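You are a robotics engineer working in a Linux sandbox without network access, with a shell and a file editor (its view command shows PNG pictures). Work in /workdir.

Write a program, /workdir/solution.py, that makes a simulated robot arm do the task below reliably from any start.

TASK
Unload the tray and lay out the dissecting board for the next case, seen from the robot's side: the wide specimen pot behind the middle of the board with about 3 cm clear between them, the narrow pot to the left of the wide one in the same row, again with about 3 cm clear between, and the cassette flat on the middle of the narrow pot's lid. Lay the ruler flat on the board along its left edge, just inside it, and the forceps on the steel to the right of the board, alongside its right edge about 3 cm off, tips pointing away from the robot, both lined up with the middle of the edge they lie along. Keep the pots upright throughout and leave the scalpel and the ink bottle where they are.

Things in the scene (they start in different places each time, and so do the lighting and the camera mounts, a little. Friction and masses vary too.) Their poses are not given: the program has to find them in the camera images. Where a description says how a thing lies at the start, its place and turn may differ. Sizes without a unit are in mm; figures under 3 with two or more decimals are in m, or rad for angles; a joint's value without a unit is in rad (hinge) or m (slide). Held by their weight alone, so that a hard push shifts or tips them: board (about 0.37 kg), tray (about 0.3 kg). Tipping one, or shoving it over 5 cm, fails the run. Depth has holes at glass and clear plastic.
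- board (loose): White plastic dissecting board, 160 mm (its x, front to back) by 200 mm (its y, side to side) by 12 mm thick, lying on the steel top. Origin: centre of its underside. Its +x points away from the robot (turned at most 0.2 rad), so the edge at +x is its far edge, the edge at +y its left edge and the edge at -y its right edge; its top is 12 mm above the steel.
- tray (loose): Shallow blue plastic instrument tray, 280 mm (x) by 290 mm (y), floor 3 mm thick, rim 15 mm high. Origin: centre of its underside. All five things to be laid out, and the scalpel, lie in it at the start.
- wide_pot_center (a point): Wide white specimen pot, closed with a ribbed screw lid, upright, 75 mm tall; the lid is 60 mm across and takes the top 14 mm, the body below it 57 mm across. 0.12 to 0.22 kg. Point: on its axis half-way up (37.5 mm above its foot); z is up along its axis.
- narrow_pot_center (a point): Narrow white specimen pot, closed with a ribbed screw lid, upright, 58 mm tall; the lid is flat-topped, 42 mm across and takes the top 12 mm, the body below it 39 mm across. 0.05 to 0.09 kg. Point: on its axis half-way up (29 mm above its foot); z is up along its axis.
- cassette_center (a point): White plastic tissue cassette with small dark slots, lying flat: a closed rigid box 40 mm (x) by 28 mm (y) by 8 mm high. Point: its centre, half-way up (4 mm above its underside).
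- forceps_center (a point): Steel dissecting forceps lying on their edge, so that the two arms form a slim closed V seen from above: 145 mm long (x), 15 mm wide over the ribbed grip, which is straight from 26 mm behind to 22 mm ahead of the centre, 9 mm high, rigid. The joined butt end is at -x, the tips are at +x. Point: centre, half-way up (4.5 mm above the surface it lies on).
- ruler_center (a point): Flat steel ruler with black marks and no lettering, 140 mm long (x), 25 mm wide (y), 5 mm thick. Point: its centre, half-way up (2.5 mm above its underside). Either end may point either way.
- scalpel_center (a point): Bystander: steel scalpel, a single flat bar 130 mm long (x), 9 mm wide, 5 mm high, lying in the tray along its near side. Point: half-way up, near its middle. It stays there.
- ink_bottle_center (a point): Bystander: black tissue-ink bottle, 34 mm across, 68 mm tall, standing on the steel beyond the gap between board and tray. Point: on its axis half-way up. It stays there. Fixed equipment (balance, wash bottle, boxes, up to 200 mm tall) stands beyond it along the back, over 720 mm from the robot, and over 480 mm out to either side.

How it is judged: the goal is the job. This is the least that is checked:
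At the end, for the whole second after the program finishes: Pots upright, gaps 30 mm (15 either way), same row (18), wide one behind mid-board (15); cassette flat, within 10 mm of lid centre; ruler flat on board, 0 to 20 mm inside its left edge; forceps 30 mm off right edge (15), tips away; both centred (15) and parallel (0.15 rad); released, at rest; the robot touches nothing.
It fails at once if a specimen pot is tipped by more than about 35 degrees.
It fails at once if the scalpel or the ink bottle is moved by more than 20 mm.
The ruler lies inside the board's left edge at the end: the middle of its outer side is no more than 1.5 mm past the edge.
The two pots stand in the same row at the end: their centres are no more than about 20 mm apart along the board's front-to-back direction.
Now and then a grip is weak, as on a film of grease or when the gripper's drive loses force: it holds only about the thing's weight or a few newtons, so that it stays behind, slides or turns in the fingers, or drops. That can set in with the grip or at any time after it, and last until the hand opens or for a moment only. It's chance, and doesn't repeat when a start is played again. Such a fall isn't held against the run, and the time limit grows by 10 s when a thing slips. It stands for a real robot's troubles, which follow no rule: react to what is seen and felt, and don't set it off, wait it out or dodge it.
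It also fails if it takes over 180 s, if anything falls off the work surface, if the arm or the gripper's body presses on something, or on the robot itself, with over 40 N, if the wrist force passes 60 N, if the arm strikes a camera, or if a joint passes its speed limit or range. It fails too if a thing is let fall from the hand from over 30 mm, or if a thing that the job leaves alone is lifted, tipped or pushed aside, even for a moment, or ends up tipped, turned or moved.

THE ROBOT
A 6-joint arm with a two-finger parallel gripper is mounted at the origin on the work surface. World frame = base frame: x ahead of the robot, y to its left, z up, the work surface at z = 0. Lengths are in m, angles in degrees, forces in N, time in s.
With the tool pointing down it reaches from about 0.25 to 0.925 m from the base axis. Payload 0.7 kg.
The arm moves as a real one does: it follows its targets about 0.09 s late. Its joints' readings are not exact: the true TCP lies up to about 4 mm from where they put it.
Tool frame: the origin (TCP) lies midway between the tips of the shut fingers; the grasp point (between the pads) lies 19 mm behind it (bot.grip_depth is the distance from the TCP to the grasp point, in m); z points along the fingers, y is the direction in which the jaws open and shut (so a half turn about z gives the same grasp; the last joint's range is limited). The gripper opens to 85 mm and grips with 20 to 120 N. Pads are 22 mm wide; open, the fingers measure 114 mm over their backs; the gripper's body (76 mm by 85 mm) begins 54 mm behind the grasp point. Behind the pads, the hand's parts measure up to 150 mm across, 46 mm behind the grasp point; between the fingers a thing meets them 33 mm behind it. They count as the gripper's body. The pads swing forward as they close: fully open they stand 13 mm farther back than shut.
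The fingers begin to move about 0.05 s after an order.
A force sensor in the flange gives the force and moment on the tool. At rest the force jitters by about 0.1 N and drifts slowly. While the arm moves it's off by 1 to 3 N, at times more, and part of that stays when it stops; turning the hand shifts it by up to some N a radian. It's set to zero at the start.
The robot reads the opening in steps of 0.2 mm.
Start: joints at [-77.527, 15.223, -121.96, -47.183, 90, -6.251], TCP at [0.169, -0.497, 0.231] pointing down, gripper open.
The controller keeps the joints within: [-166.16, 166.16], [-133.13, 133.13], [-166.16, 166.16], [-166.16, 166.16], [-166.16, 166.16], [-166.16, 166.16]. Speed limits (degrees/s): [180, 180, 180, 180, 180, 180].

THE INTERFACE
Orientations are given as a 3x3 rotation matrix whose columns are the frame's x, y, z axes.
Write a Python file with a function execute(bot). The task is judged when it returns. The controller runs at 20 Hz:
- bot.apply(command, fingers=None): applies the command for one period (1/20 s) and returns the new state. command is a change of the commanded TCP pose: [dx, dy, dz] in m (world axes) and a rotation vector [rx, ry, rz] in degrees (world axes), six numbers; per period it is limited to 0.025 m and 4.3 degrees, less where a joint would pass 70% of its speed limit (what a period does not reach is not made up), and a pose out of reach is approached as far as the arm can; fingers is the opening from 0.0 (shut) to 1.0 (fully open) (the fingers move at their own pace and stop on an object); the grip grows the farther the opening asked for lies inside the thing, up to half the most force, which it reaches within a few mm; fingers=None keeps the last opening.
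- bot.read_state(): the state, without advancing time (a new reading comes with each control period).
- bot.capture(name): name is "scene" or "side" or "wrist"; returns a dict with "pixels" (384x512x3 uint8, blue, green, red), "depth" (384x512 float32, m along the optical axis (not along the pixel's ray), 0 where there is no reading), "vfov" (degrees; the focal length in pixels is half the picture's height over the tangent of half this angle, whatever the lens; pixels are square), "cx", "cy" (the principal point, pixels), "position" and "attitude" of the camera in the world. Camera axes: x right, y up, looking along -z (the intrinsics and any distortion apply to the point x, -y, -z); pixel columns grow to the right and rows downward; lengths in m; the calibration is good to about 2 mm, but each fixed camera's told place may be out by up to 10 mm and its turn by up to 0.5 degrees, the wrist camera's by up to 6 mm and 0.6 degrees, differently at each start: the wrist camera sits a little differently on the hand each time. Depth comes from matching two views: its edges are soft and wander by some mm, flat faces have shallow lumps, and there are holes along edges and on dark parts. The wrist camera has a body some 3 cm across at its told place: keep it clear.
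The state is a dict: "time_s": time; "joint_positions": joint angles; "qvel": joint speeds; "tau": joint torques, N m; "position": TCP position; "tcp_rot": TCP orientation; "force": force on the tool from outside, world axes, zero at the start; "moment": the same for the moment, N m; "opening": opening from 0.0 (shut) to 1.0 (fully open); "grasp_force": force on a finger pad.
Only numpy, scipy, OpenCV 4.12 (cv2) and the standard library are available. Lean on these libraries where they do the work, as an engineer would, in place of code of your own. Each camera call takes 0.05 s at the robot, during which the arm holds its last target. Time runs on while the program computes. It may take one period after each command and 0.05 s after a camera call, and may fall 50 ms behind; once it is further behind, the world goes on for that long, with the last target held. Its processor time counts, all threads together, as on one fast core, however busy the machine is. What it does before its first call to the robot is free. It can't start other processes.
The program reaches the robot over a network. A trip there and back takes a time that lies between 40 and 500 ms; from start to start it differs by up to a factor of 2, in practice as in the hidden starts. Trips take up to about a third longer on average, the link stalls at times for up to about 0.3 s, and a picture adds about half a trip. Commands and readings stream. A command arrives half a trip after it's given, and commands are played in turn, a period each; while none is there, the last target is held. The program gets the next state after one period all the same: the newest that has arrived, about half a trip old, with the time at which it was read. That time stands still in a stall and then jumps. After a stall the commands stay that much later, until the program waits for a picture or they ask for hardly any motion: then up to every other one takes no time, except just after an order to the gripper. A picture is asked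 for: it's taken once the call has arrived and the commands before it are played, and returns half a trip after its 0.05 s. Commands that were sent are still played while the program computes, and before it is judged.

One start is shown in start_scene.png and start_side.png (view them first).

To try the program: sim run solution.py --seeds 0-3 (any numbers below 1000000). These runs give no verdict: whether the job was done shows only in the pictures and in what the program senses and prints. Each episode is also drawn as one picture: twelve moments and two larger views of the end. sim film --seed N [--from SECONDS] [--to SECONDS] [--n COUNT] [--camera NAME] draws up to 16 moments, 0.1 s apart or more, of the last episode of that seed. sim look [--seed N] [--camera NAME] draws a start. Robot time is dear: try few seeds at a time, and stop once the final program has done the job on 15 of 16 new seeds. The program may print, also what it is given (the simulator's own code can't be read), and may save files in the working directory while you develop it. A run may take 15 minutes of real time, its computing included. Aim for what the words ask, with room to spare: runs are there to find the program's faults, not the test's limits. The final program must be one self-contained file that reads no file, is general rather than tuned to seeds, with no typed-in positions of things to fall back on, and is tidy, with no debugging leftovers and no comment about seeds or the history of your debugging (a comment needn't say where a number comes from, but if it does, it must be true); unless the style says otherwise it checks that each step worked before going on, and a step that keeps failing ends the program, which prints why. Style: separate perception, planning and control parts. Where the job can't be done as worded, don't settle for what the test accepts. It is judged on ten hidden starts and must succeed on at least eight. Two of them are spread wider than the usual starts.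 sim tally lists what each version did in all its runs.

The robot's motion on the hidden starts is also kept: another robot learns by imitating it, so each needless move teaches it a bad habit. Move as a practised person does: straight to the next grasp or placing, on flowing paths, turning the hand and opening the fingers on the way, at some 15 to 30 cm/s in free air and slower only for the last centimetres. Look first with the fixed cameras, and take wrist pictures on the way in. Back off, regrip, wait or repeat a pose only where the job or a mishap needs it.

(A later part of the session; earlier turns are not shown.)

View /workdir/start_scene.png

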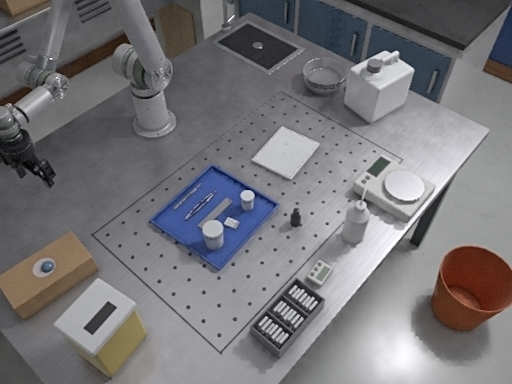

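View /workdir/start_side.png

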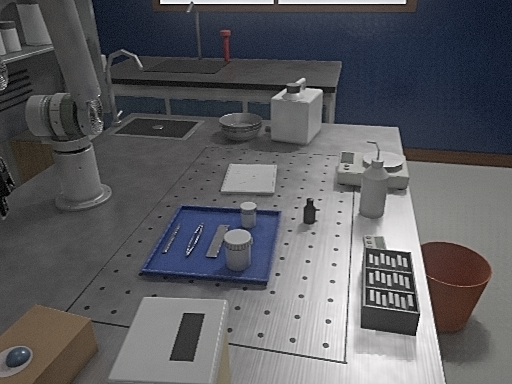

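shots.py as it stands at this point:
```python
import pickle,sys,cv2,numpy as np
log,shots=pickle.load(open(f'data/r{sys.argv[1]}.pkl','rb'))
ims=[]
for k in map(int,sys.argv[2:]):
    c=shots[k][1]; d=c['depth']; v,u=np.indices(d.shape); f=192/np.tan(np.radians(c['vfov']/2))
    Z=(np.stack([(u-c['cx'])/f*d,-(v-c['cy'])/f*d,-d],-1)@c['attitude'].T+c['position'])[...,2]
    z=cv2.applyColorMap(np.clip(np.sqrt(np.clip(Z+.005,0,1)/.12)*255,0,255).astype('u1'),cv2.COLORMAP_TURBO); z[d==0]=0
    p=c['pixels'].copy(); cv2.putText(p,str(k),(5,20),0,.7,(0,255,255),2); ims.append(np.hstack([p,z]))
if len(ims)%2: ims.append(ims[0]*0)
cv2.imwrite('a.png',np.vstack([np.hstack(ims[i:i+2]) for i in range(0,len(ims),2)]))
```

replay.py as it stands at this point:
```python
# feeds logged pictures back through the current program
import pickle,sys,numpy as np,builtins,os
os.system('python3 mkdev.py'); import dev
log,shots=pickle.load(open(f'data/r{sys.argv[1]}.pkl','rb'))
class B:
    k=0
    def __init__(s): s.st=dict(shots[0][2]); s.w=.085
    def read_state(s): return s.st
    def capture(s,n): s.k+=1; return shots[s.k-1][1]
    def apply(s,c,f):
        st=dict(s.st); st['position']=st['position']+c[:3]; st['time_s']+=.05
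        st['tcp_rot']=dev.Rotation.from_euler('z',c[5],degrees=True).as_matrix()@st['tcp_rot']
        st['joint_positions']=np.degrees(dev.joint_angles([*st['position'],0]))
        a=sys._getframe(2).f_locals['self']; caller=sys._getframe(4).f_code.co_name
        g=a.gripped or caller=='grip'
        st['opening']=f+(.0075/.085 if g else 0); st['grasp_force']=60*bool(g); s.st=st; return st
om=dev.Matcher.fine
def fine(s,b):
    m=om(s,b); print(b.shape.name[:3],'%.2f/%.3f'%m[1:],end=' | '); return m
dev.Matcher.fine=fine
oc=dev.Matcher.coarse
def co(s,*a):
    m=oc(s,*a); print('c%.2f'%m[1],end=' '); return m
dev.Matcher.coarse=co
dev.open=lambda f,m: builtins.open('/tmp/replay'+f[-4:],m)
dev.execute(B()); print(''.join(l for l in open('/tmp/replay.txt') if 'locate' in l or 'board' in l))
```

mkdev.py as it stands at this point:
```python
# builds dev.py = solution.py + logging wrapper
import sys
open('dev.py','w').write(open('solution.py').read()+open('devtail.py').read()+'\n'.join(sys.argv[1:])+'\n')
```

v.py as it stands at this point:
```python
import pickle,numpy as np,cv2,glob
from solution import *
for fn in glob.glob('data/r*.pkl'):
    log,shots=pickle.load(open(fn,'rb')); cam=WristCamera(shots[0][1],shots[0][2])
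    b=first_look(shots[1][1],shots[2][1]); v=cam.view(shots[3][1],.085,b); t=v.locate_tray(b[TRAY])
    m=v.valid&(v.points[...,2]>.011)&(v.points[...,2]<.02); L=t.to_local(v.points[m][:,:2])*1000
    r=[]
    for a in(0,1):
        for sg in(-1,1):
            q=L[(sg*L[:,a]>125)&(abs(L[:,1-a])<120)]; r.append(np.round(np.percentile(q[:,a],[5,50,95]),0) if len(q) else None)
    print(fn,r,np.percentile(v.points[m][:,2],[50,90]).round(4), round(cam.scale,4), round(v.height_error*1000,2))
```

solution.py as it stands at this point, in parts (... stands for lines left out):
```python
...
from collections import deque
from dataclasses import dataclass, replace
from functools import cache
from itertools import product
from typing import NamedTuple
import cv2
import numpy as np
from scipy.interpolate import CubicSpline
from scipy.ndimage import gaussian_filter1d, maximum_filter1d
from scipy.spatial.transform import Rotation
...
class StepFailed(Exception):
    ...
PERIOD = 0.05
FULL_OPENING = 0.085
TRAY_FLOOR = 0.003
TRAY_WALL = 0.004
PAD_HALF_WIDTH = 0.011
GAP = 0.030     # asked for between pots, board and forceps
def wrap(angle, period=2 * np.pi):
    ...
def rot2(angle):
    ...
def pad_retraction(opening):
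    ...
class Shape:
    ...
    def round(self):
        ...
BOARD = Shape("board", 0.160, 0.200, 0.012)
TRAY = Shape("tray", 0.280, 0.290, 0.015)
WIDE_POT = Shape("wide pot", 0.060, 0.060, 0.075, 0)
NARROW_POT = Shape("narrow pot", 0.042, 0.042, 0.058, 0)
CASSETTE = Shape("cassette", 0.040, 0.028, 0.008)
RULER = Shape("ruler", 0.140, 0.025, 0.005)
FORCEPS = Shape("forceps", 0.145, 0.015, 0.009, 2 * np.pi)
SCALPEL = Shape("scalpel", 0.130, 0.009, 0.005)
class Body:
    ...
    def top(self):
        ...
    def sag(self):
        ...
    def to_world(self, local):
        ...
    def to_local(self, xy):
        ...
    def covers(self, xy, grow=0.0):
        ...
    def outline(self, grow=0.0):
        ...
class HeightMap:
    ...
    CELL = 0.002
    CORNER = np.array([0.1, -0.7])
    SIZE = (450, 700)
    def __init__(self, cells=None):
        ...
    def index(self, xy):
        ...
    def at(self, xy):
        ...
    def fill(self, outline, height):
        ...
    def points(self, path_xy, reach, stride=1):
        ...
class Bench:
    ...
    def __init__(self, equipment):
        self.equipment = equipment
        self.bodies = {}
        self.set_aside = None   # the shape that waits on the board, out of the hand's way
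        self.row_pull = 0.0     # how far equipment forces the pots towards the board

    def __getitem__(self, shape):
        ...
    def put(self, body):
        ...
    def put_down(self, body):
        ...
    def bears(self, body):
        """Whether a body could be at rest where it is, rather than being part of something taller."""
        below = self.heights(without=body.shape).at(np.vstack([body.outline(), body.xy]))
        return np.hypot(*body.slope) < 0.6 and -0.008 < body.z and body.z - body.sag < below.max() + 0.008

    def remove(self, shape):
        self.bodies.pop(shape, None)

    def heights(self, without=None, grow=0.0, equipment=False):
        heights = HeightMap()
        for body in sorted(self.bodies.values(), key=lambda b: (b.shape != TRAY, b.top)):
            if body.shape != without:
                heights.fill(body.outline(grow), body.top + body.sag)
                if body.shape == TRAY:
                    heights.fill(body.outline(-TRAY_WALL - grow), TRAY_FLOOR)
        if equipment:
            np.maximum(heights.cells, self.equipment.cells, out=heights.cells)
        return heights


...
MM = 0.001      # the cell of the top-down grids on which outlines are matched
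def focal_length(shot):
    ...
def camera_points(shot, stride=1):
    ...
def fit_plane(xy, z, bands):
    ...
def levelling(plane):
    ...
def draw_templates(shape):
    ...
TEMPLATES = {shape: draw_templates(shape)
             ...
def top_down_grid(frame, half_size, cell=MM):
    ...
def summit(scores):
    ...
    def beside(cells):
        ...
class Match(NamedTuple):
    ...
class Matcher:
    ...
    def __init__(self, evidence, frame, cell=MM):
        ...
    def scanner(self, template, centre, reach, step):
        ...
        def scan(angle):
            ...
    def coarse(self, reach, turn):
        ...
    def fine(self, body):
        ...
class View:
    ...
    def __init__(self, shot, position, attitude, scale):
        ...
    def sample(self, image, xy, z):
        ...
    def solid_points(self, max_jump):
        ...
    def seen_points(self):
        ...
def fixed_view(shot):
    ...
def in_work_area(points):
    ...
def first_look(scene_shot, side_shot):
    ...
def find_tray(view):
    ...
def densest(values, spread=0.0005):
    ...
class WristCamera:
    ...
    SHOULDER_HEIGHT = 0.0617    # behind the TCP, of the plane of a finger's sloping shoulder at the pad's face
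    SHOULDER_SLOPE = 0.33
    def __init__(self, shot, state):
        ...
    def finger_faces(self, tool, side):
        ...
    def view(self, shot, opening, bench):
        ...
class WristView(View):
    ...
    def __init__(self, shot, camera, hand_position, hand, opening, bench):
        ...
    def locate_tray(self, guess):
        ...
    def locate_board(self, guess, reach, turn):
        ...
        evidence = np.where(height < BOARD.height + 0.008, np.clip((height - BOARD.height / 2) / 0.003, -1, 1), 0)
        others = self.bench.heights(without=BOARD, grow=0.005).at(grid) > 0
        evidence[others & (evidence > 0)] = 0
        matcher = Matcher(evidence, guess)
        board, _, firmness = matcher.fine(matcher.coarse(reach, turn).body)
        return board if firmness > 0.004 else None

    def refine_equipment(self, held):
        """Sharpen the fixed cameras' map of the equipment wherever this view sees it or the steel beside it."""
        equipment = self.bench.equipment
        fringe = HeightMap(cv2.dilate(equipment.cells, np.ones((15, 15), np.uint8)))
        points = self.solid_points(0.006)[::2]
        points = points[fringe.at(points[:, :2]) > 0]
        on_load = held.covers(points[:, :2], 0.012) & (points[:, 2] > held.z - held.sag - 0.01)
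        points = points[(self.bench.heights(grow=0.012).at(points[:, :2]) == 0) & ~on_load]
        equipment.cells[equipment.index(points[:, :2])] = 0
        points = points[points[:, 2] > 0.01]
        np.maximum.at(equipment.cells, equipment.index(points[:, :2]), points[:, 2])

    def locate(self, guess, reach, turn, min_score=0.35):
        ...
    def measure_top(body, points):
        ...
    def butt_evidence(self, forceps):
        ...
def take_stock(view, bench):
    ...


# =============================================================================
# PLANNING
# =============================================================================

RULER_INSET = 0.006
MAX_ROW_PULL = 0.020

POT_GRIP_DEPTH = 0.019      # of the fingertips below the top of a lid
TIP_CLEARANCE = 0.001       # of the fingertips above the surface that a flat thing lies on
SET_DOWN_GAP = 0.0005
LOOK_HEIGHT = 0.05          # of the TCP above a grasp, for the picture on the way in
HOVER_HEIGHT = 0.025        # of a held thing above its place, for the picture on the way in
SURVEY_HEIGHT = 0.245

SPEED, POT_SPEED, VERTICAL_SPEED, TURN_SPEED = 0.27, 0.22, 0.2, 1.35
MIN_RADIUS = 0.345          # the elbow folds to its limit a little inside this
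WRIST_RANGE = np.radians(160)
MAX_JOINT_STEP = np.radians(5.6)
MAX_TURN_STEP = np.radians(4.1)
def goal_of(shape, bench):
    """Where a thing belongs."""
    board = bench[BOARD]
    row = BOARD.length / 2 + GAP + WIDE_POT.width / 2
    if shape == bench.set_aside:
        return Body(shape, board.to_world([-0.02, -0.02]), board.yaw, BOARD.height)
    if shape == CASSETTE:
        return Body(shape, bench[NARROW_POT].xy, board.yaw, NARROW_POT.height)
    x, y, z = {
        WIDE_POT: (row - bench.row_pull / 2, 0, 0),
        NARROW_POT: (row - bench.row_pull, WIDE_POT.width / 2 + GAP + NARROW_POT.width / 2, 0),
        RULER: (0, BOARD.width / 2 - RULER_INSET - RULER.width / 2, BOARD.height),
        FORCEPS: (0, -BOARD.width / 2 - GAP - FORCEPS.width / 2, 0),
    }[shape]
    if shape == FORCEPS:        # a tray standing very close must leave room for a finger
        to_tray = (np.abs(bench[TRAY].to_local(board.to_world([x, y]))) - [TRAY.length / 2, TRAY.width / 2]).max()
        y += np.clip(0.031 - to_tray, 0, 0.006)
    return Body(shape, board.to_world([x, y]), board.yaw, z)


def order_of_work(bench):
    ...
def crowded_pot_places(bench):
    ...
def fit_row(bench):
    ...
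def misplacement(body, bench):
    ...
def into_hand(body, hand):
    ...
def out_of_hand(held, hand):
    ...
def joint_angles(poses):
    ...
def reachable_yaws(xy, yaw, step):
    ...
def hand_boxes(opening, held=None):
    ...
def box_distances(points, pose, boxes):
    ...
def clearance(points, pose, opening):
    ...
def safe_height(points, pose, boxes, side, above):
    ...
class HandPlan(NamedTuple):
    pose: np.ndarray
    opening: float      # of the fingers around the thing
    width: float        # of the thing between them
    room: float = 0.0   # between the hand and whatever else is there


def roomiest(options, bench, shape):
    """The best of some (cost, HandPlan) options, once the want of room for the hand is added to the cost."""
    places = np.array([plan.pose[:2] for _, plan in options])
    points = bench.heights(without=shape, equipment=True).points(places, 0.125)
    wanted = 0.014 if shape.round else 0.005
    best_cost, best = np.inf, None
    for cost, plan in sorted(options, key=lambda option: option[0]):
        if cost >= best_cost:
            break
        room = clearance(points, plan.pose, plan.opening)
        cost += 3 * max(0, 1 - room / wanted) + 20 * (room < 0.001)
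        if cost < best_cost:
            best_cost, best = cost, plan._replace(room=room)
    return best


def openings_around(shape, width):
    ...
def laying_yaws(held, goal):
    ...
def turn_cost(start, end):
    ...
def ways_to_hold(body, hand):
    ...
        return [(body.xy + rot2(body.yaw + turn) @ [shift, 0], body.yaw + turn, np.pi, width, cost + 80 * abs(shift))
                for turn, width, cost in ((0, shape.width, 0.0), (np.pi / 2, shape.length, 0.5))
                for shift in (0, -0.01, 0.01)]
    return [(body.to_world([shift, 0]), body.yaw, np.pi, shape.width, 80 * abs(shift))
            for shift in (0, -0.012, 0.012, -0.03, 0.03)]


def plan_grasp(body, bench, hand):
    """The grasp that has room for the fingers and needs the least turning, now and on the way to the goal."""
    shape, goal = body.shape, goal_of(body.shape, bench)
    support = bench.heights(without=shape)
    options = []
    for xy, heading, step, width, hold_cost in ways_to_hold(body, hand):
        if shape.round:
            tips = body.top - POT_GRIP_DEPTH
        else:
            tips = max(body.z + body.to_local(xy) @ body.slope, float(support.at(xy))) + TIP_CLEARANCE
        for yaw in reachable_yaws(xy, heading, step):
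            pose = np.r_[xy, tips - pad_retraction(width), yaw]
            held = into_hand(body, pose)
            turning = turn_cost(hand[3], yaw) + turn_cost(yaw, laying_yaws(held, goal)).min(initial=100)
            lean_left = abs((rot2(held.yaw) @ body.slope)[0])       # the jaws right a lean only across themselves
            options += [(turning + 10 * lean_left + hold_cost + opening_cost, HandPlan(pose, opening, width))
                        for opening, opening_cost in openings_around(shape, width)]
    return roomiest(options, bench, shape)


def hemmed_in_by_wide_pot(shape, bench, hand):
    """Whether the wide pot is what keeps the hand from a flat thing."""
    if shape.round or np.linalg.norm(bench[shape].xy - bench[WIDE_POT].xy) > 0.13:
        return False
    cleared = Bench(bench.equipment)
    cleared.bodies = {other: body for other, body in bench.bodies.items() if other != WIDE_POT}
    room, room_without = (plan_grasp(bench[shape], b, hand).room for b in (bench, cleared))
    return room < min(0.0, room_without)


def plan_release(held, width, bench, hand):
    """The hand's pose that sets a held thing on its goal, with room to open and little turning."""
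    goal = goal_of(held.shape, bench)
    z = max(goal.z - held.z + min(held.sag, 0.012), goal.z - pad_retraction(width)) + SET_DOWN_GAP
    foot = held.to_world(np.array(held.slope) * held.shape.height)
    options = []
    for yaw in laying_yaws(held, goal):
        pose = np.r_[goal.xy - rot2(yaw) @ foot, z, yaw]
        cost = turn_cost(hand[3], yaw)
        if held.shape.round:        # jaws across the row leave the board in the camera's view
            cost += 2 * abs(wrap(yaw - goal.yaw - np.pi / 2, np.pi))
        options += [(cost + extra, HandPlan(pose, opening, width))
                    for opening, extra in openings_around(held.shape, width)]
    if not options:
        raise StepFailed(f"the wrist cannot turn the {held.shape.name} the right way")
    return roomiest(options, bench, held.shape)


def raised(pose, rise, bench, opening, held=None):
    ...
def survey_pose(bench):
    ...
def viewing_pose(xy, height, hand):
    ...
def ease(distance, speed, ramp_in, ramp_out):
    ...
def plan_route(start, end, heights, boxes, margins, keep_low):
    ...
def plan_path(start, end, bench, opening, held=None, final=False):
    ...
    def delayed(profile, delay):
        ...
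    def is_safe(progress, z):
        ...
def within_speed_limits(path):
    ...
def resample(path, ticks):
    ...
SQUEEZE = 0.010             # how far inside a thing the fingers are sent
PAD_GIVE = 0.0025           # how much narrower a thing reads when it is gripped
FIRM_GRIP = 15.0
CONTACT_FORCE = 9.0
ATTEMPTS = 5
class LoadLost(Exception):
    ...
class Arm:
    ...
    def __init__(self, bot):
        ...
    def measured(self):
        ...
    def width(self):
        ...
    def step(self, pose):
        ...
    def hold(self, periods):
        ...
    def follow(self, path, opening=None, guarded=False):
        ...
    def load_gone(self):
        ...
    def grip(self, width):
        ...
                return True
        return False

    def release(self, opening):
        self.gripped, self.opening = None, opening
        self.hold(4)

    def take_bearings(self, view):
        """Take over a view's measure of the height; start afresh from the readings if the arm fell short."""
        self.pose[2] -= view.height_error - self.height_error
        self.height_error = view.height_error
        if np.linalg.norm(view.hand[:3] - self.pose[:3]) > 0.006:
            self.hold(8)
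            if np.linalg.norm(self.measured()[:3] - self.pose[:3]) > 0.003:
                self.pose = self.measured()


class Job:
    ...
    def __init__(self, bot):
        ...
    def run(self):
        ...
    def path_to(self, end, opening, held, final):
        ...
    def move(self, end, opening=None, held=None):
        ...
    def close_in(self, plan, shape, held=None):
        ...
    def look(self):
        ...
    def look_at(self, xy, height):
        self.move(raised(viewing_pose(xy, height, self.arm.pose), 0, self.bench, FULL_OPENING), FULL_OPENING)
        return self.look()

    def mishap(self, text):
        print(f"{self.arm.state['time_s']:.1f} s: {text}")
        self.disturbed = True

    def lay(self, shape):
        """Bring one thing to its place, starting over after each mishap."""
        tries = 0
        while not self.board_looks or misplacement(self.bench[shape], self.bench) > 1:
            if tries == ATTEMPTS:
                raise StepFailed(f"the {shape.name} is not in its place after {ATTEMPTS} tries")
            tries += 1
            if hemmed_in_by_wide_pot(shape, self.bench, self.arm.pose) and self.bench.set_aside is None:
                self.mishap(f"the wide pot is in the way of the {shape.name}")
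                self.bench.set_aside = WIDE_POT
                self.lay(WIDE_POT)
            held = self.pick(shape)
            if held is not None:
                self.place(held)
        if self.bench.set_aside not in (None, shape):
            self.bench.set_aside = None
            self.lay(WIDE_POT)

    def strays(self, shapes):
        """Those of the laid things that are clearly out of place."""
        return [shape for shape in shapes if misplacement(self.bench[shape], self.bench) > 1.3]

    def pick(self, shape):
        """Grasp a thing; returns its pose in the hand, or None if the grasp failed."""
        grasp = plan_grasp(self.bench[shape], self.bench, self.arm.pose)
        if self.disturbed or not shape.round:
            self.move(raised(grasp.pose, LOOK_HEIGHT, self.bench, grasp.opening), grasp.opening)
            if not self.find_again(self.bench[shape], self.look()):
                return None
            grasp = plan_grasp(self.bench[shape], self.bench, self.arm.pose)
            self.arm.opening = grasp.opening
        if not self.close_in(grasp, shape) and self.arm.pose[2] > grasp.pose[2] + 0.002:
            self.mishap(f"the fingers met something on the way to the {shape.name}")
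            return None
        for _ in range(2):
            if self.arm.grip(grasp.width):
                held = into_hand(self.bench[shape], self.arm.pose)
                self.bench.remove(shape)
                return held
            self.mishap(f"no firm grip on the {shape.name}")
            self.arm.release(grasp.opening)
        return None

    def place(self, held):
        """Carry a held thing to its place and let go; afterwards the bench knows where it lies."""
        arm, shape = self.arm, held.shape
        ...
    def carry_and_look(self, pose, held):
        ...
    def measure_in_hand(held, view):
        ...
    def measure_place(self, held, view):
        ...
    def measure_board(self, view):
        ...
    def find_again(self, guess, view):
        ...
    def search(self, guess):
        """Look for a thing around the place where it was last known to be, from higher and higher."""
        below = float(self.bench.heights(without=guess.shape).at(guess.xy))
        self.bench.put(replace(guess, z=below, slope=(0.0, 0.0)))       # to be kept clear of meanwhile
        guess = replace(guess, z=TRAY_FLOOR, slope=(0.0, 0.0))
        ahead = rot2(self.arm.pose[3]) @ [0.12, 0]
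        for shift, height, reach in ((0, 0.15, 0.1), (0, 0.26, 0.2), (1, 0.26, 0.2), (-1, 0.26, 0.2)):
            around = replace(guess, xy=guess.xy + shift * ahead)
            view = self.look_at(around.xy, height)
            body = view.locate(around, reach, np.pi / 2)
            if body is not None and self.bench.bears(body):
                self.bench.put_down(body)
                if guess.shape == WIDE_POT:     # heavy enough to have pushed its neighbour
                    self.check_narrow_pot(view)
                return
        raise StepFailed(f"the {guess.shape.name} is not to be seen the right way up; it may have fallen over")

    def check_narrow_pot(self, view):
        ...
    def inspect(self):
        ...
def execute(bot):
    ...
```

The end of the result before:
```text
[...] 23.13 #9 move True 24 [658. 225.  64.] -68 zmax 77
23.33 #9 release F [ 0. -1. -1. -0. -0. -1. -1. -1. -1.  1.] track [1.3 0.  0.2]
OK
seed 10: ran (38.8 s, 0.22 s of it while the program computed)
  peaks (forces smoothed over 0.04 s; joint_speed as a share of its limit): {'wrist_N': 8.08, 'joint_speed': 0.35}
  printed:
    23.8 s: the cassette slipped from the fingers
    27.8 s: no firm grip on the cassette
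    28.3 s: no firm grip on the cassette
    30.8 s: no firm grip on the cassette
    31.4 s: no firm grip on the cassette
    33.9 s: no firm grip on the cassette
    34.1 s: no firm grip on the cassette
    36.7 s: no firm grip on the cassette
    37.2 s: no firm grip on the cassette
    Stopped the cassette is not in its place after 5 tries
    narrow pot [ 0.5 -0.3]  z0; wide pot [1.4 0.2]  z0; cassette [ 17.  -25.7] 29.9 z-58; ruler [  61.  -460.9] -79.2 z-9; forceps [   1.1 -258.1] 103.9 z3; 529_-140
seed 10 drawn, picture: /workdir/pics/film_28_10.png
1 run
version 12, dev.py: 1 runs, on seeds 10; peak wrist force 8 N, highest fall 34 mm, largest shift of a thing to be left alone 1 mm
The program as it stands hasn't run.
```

```bash
cd /workdir; tail -24 data/r529_-140.txt; python3 shots.py 529_-140 10 11 12 13
```

View /workdir/a.png

```text
27.98 #11 release F [ 0. -0. -0. -0. -0. -0.  0.  0. -0.  0.] track [ 0.2 -0.4 -0.3]
28.32 #11 grip False 30.1 F 0.0 track [ 0.2 -0.4 -0.3]
28.52 #11 release F [ 0. -0. -0. -0. -0.  0. -0.  0.  0.  0.] track [ 0.2 -0.4 -0.3]
29.27 #11 move True 16 [679. 287. 107.] -68 zmax 107
29.27 #12 locate cassette (682.5,277.3) yaw 22.4 z -0.1 sag 0.0 d=[-0.2 -0.1] dz=-0.1 dyaw=0.0 herr=-0.22 
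30.47 #12 move True 21 [679. 287.  57.] -68 zmax 107
30.82 #12 grip False 30.1 F 0.0 track [ 0.3 -0.3 -0.2]
31.02 #12 release F [ 0. -0.  0.  0.  1.  1.  0.  0.  1.  1.] track [ 0.3 -0.3 -0.2]
31.37 #12 grip False 30.1 F 0.0 track [-0.1 -0.4 -0.5]
31.56 #12 release F [ 0. -0. -0. -0. -0. -0. -0. -0. -0. -0.] track [-0.1 -0.4 -0.5]
32.32 #12 move True 16 [679. 287. 107.] -68 zmax 107
32.32 #13 locate cassette (682.6,277.5) yaw 22.4 z -0.0 sag 0.0 d=[0.1 0.2] dz=-0.0 dyaw=0.0 herr=-0.23 
33.51 #13 move True 21 [679. 287.  57.] -68 zmax 107
33.91 #13 grip False 30.1 F 0.0 track [ 0.2 -0.4 -0.3]
34.11 #13 release F [ 0. -0. -0.  0.  0.  0.  0.  0.  1.  1.] track [ 0.2 -0.4 -0.3]
34.11 #13 grip False 30.1 F 0.0 track [ 0.2 -0.4 -0.3]
34.31 #13 release F [ 0. -0.  0.  0.  0.  0.  0.  1.  0.  0.] track [ 0.2 -0.5 -0.3]
35.06 #13 move True 16 [679. 287. 107.] -68 zmax 107
35.06 #14 locate cassette (682.4,277.2) yaw 22.4 z -0.1 sag 0.0 d=[-0.2 -0.3] dz=-0.1 dyaw=0.0 herr=-0.20 
36.31 #14 move True 21 [679. 286.  57.] -68 zmax 107
36.66 #14 grip False 30.1 F 0.0 track [ 0.2 -0.2 -0.2]
36.86 #14 release F [ 0. -0. -0. -0. -0.  0. -0. -0. -0. -0.] track [ 0.2 -0.2 -0.2]
37.21 #14 grip False 30.1 F 0.0 track [-0.1 -0.3 -0.5]
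37.41 #14 release F [ 0. -0.  0.  0. -0.  0.  0. -0. -0.  0.] track [-0.1 -0.3 -0.5]
```

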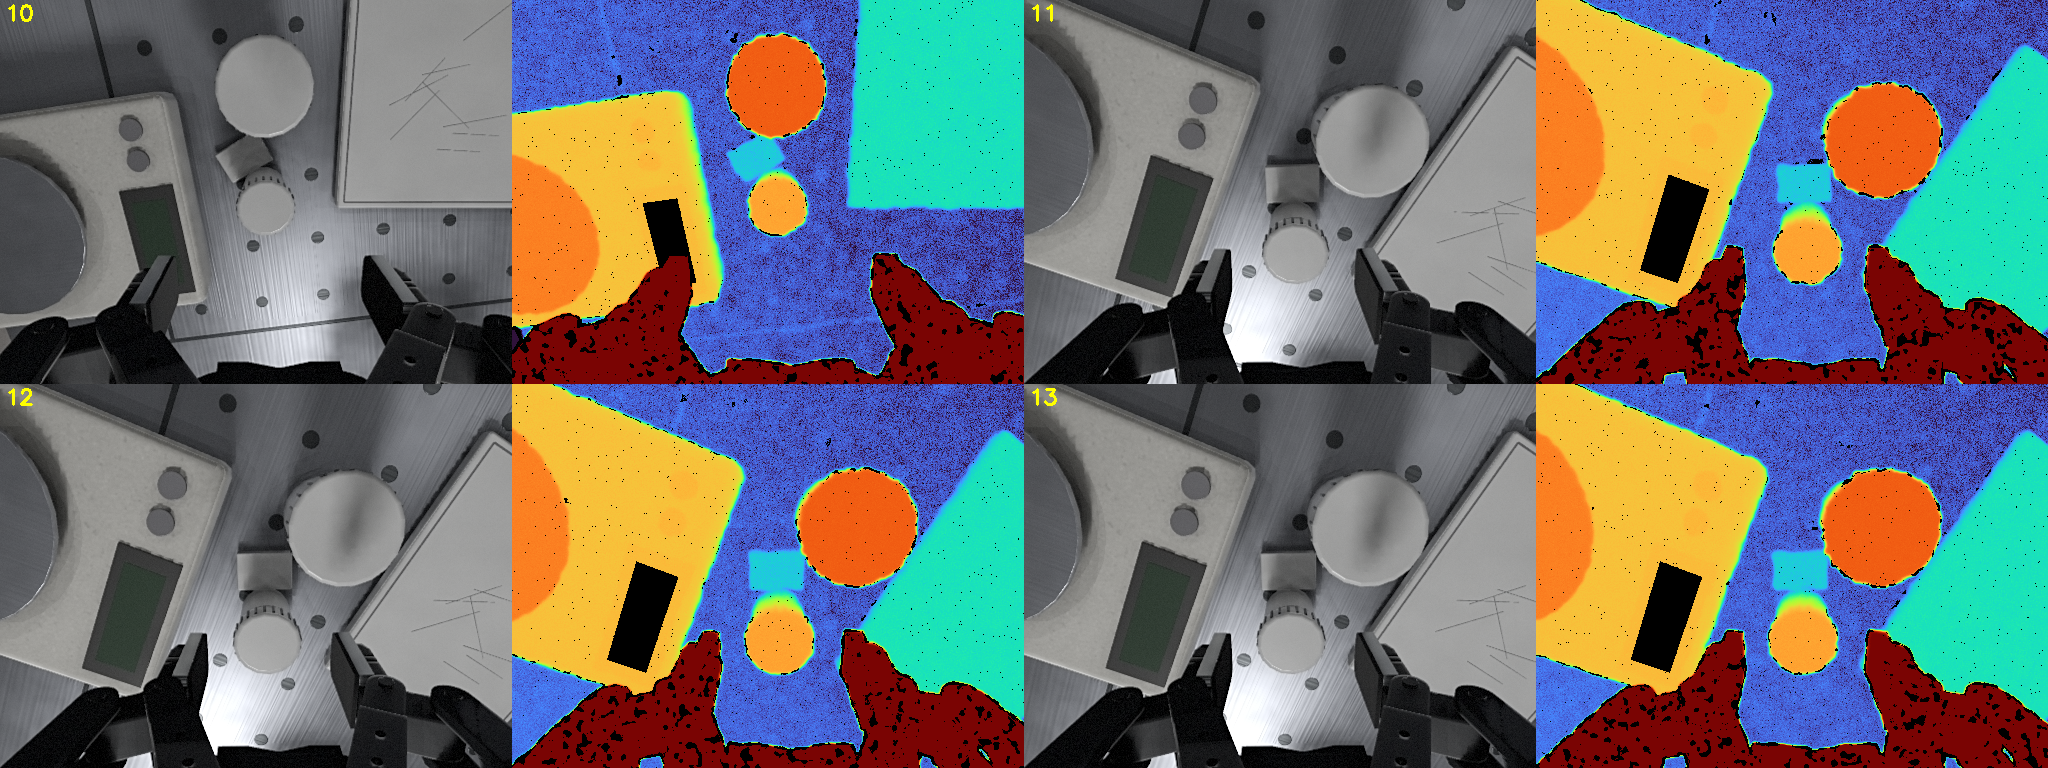

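```bash
cd /workdir; python3 - <<'E'
s=open('solution.py').read()
def rep(a,b):
    global s
    assert s.count(a)==1,(s.count(a),a); s=s.replace(a,b)
rep("self.set_aside = None   # the shape that waits on the board, out of the hand's way","self.set_aside = ()     # the shapes that are to wait on the board, out of the way")
rep('''    if shape == bench.set_aside:
        return Body(shape, board.to_world([-0.02, -0.02]), board.yaw, BOARD.height)''','''    if shape in bench.set_aside:
        return Body(shape, board.to_world(WAITING_PLACES[shape]), board.yaw, BOARD.height)''')
rep("MAX_ROW_PULL = 0.020\n","MAX_ROW_PULL = 0.020\nWAITING_PLACES = {WIDE_POT: (0, -0.06), NARROW_POT: (0, 0.07), CASSETTE: (-0.04, 0.01)}     # on the board\n")
rep('''            tips = max(body.z + body.to_local(xy) @ body.slope, float(support.at(xy))) + TIP_CLEARANCE''',
'''            underside = body.z + body.to_local(xy) @ body.slope
            tips = np.clip(support.at(xy), underside, underside + 0.003) + TIP_CLEARANCE''')
a=s.index("def hemmed_in_by_wide_pot"); b=s.index("def plan_release(")
s=s[:a]+'''def pots_in_the_way(shape, bench, hand):
    """The pots that must go before the hand can get at a flat thing that has fallen beside them."""
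    choices = [(), (WIDE_POT,)]
    if shape == CASSETTE:
        choices += [(NARROW_POT,), (WIDE_POT, NARROW_POT)]
    for pots in choices:
        cleared = Bench(bench.equipment)
        cleared.bodies = {other: body for other, body in bench.bodies.items() if other not in pots}
        if plan_grasp(bench[shape], cleared, hand).room > 0.001:
            return pots
    return ()


'''+s[b:]
a=s.index('    def lay(self, shape):'); b=s.index('    def strays(')
s=s[:a]+'''    def lay(self, shape):
        """Bring one thing to its place, starting over after each mishap."""
        tries = 0
        while not self.board_looks or misplacement(self.bench[shape], self.bench) > 1:
            if tries == ATTEMPTS:
                raise StepFailed(f"the {shape.name} is not in its place after {ATTEMPTS} tries")
            tries += 1
            if self.disturbed and not shape.round and not self.bench.set_aside and self.dig_out(shape):
                continue
            held = self.pick(shape)
            if held is not None:
                self.place(held)

    def dig_out(self, shape):
        """If pots keep the hand from a thing, stand them on the board, fetch it and put them back."""
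        pots = pots_in_the_way(shape, self.bench, self.arm.pose)
        if not pots:
            return False
        self.mishap(f"the {shape.name} lies too close to the pots")
        self.bench.set_aside = (*pots, CASSETTE) if NARROW_POT in pots else pots
        for each in (*pots, shape):
            self.lay(each)
        self.bench.set_aside = ()
        for pot in pots:
            self.lay(pot)
        return True

'''+s[b:]
rep('''        for _ in range(2):
            if self.arm.grip(grasp.width):
                held = into_hand(self.bench[shape], self.arm.pose)
                self.bench.remove(shape)
                return held
            self.mishap(f"no firm grip on the {shape.name}")
            self.arm.release(grasp.opening)
        return None
''','''        for _ in range(2):
            if self.arm.grip(grasp.width):
                held = into_hand(self.bench[shape], self.arm.pose)
                self.bench.remove(shape)
                return held
            self.mishap(f"no firm grip on the {shape.name}")
            between_pads = abs(self.arm.width() - grasp.width) < 0.004
            self.arm.reopen(grasp.opening)
            if not between_pads:
                break
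        return None
''')
rep('''    def take_bearings(''','''    def reopen(self, opening):
        """Open, and wait until the readings show it."""
        self.release(opening)
        for _ in range(20):
            if self.width() > opening - 0.002:
                break
            self.hold(1)

    def take_bearings(''')
rep("def refine_equipment(self, held):","def refine_equipment(self, held=None):")
rep('''        on_load = held.covers(points[:, :2], 0.012) & (points[:, 2] > held.z - held.sag - 0.01)
        points = points[(self.bench.heights(grow=0.012).at(points[:, :2]) == 0) & ~on_load]
''','''        points = points[(self.bench.heights(grow=0.012).at(points[:, :2]) == 0) | (points[:, 2] < 0.002)]
        if held is not None:
            points = points[~held.covers(points[:, :2], 0.012) | (points[:, 2] < held.z - held.sag - 0.01)]
''')
rep('''                    self.check_narrow_pot(view)
''','''                    self.check_narrow_pot(view)
                view.refine_equipment()
''')
open('solution.py','w').write(s)
E
python3 replay.py 461_-266 | head -1 | grep -o "OK$" && python3 mkdev.py "$(cat <<'E'
_n={}
def INJECT(s,c,f):
    g=s.job.arm.gripped
    if g is None or CASSETTE in s.job.bench.bodies: return f
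    _n[0]=_n.get(0,0)+1
    return (g+.001)/.085 if 34<=_n[0]<40 else f
E
)" && sim run dev.py --seeds 10; sim tally | tail -2
```

```text
OK
seed 10: ran (26.42 s, 0.37 s of it while the program computed)
  peaks (forces smoothed over 0.04 s; joint_speed as a share of its limit): {'wrist_N': 8.56, 'joint_speed': 0.31}
  printed:
    24.0 s: the cassette slipped from the fingers
    Traceback (most recent call last):
      File "/workdir/dev.py", line 1354, in execute
        job=spy.job=Job(spy); job.run(); print('OK')
                              ~~~~~~~^^
      File "/workdir/dev.py", line 1111, in run
        self.lay(shape)
        ~~~~~~~~^^^^^^^
      File "/workdir/dev.py", line 1159, in lay
        if self.disturbed and not shape.round and not self.bench.set_aside and self.dig_out(shape):
                                                                               ~~~~~~~~~~~~^^^^^^^
      File "/workdir/dev.py", line 1167, in dig_out
        pots = pots_in_the_way(shape, self.bench, self.arm.pose)
      File "/workdir/dev.py", line 834, in pots_in_the_way
        if plan_grasp(bench[shape], cleared, hand).room > 0.001:
           ~~~~~~~~~~^^^^^^^^^^^^^^^^^^^^^^^^^^^^^
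      File "/workdir/dev.py", line 807, in plan_grasp
        shape, goal = body.shape, goal_of(body.shape, bench)
                                  ~~~~~~~^^^^^^^^^^^^^^^^^^^
      File "/workdir/dev.py", line 637, in goal_of
        return Body(shape, bench[NARROW_POT].xy, board.yaw, NARROW_POT.height)
                           ~~~~~^^^^^^^^^^^^
      File "/workdir/dev.py", line 158, in __getitem__
        return self.bodies[shape]
               ~~~~~~~~~~~^^^^^^^
    KeyError: Shape(name='narrow pot', length=0.042, width=0.042, height=0.058, symmetry=0)
    
    narrow pot [ 0.4 -0.4]  z0; wide pot [ 1.1 -0. ]  z0; cassette [ 19.1 -26.4] 12.7 z-58; ruler [  61.  -460.4] -79.2 z-9; forceps [   1.3 -258.5] 103.9 z3; 529_-140
seed 10 drawn, picture: /workdir/pics/film_29_10.png
1 run
version 13, dev.py: 1 runs, on seeds 10; peak wrist force 9 N, highest fall 35 mm, largest shift of a thing to be left alone 0 mm
The program as it stands hasn't run.
```

```bash
cd /workdir; python3 - <<'E'
import re
s=open('solution.py').read()
def rep(a,b):
    global s
    assert s.count(a)==1,(s.count(a),a); s=s.replace(a,b)
rep("def heights(self, without=None, grow=0.0, equipment=False):","def heights(self, without=(), grow=0.0, equipment=False):")
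rep("if body.shape != without:","if body.shape not in without:")
s=re.sub(r"without=(body\.shape|guess\.shape|shape|BOARD)\b",r"without=[\1]",s)
rep("def roomiest(options, bench, shape):","def roomiest(options, bench, shape, ignoring=()):")
rep("bench.heights(without=[shape], equipment=True).points(places","bench.heights(without=[shape, *ignoring], equipment=True).points(places")
rep("def plan_grasp(body, bench, hand):","def plan_grasp(body, bench, hand, ignoring=()):")
rep("    support = bench.heights(without=[shape])\n    options","    support = bench.heights(without=[shape, *ignoring])\n    options")
rep("    return roomiest(options, bench, shape)","    return roomiest(options, bench, shape, ignoring)")
rep('''        cleared = Bench(bench.equipment)
        cleared.bodies = {other: body for other, body in bench.bodies.items() if other not in pots}
        if plan_grasp(bench[shape], cleared, hand).room''','''        if plan_grasp(bench[shape], bench, hand, pots).room''')
open('solution.py','w').write(s)
E
grep -n "without" solution.py; python3 - <<'E'
import pickle,numpy as np
from solution import *
log,shots=pickle.load(open('data/r529_-140.pkl','rb')); cam=WristCamera(shots[0][1],shots[0][2])
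b=first_look(shots[1][1],shots[2][1]); take_stock(cam.view(shots[3][1],.085,b),b); b.put(Body(BOARD,np.array([.519,.243]),-.131))
for s in(WIDE_POT,NARROW_POT): b.put(goal_of(s,b))
v=cam.view(shots[-1][1],.085,b); b.put_down(v.locate(Body(CASSETTE,v.hand[:2],0,.003),.1,1.57)); v.refine_equipment()
p=pots_in_the_way(CASSETTE,b,v.hand); print(p); b.set_aside=(*p,CASSETTE)
for aside in(1,0):
  for s in (*p,CASSETTE):
    g=plan_grasp(b[s],b,v.hand); h=into_hand(b[s],g.pose); b.remove(s); r=plan_release(h,g.width,b,g.pose); print(s.name,g.room,r.room); b.put(goal_of(s,b))
  b.set_aside=()
E
```

```text
165:        support = float(self.heights(without=[body.shape]).at(body.xy))
170:        below = self.heights(without=[body.shape]).at(np.vstack([body.outline(), body.xy]))
176:    def heights(self, without=(), grow=0.0, equipment=False):
179:            if body.shape not in without:
228:    surround, so that a partly hidden thing is placed without bias.
339:        """The points seen, without those that float along the edges where the depth jumps."""
502:        others = self.bench.heights(without=[BOARD], grow=0.005).at(grid) > 0
533:        support = self.bench.heights(without=[shape], grow=0.004, equipment=True)
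760:    points = bench.heights(without=[shape, *ignoring], equipment=True).points(places, 0.125)
808:    support = bench.heights(without=[shape, *ignoring])
1287:        below = float(self.bench.heights(without=[guess.shape]).at(guess.xy))
()
cassette -0.019882647153990712 1.0
cassette 1.0 -0.0023884509603247714
```

```bash
cd /workdir; cat > v.py <<'E'
import pickle,numpy as np
from solution import *
log,shots=pickle.load(open('data/r529_-140.pkl','rb')); cam=WristCamera(shots[0][1],shots[0][2])
b=first_look(shots[1][1],shots[2][1]); take_stock(cam.view(shots[3][1],.085,b),b); b.put(Body(BOARD,np.array([.519,.243]),-.131))
for s in(WIDE_POT,NARROW_POT): b.put(goal_of(s,b))
v=cam.view(shots[-1][1],.085,b); b.put_down(v.locate(Body(CASSETTE,v.hand[:2],0,.003),.1,1.57)); 
def im(): return cv2.resize(cv2.applyColorMap((b.heights(equipment=True).cells[230:350,420:540][::-1,::-1]*3000).clip(0,255).astype('u1'),cv2.COLORMAP_TURBO),None,fx=5,fy=5,interpolation=0)
a=im(); v.refine_equipment(); cv2.imwrite('a.png',np.hstack([a,im(),cv2.resize(shots[-1][1]['pixels'],(800,600))]))
for p in [(),(WIDE_POT,),(NARROW_POT,),(WIDE_POT,NARROW_POT)]: print(plan_grasp(b[CASSETTE],b,v.hand,p))
E
python3 v.py
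```

View /workdir/a.png

```text
HandPlan(pose=array([ 6.83483142e-01,  2.86294325e-01, -6.82007731e-04, -1.49579633e+00]), opening=0.055, width=0.04, room=np.float64(-0.019882647153990712))
HandPlan(pose=array([ 6.84232439e-01,  2.76322437e-01, -6.82007731e-04, -1.49579633e+00]), opening=0.055, width=0.04, room=np.float64(-0.015081144909035497))
HandPlan(pose=array([ 6.83483142e-01,  2.86294325e-01, -6.82007731e-04, -1.49579633e+00]), opening=0.055, width=0.04, room=np.float64(-0.015081144909035504))
HandPlan(pose=array([6.74260551e-01, 2.75573140e-01, 5.34428200e-04, 7.50000000e-02]), opening=0.043, width=0.028, room=np.float64(-0.005336621424474282))
```

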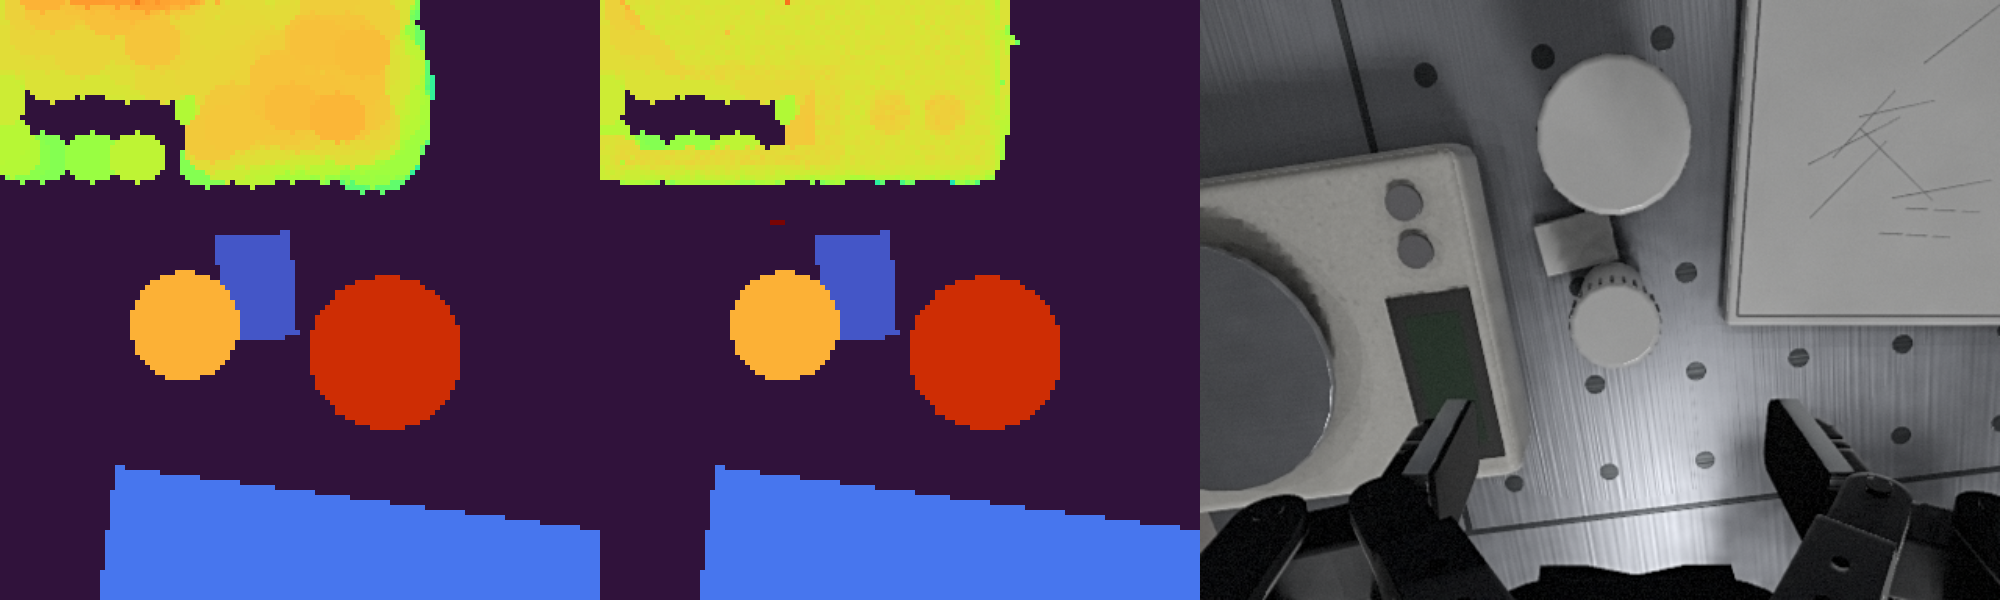

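```bash
cd /workdir; python3 - <<'E'
s=open('solution.py').read()
def rep(a,b):
    global s
    assert s.count(a)==1,(s.count(a),a); s=s.replace(a,b)
rep('''        points = points[fringe.at(points[:, :2]) > 0]
''','''        known = fringe.at(points[:, :2])
        points = points[(known > 0) & (points[:, 2] < known + 0.015)]
        by_fingers = (np.abs((points[:, :2] - self.hand[:2]) @ rot2(self.hand[3])) < [0.025, 0.08]).all(1)
        points = points[~by_fingers | (points[:, 2] < self.hand[2] - 0.012)]
''')
open('solution.py','w').write(s)
E
python3 v.py; python3 replay.py 461_-266 | head -1 | grep -o "OK$" && python3 mkdev.py "$(cat <<'E'
_n={}
def INJECT(s,c,f):
    g=s.job.arm.gripped
    if g is None or CASSETTE in s.job.bench.bodies: return f
    _n[0]=_n.get(0,0)+1
    return (g+.001)/.085 if 34<=_n[0]<40 else f
E
)" && sim run dev.py --seeds 10; sim tally | tail -2
```

```text
HandPlan(pose=array([ 6.83483142e-01,  2.86294325e-01, -6.82007731e-04, -1.49579633e+00]), opening=0.055, width=0.04, room=np.float64(-0.019882647153990712))
HandPlan(pose=array([ 6.84232439e-01,  2.76322437e-01, -6.82007731e-04, -1.49579633e+00]), opening=0.055, width=0.04, room=np.float64(-0.014762124840846543))
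HandPlan(pose=array([ 6.83483142e-01,  2.86294325e-01, -6.82007731e-04, -1.49579633e+00]), opening=0.055, width=0.04, room=np.float64(-0.014790236659724497))
HandPlan(pose=array([6.84232439e-01, 2.76322437e-01, 5.34428200e-04, 7.50000000e-02]), opening=0.043, width=0.028, room=np.float64(0.018179218428031416))
OK
seed 10: ran (84.49 s, 0.8 s of it while the program computed)
  peaks (forces smoothed over 0.04 s; joint_speed as a share of its limit): {'wrist_N': 9.9, 'joint_speed': 0.53}
  printed:
    24.1 s: the cassette slipped from the fingers
    25.1 s: the cassette lies too close to the pots
    OK
    narrow pot [ 1.5 -0. ]  z0; wide pot [0.7 1. ]  z0; cassette [-0.1  0.2] -89.9 z-0; ruler [ 0.1 -1.3] 0.1 z0; forceps [ 0.4 -0.5] 0.1 z0; 529_-140
seed 10 drawn, picture: /workdir/pics/film_30_10.png
1 run
version 14, dev.py: 1 runs, on seeds 10; peak wrist force 10 N, highest fall 38 mm, largest shift of a thing to be left alone 0 mm
The program as it stands hasn't run.
```

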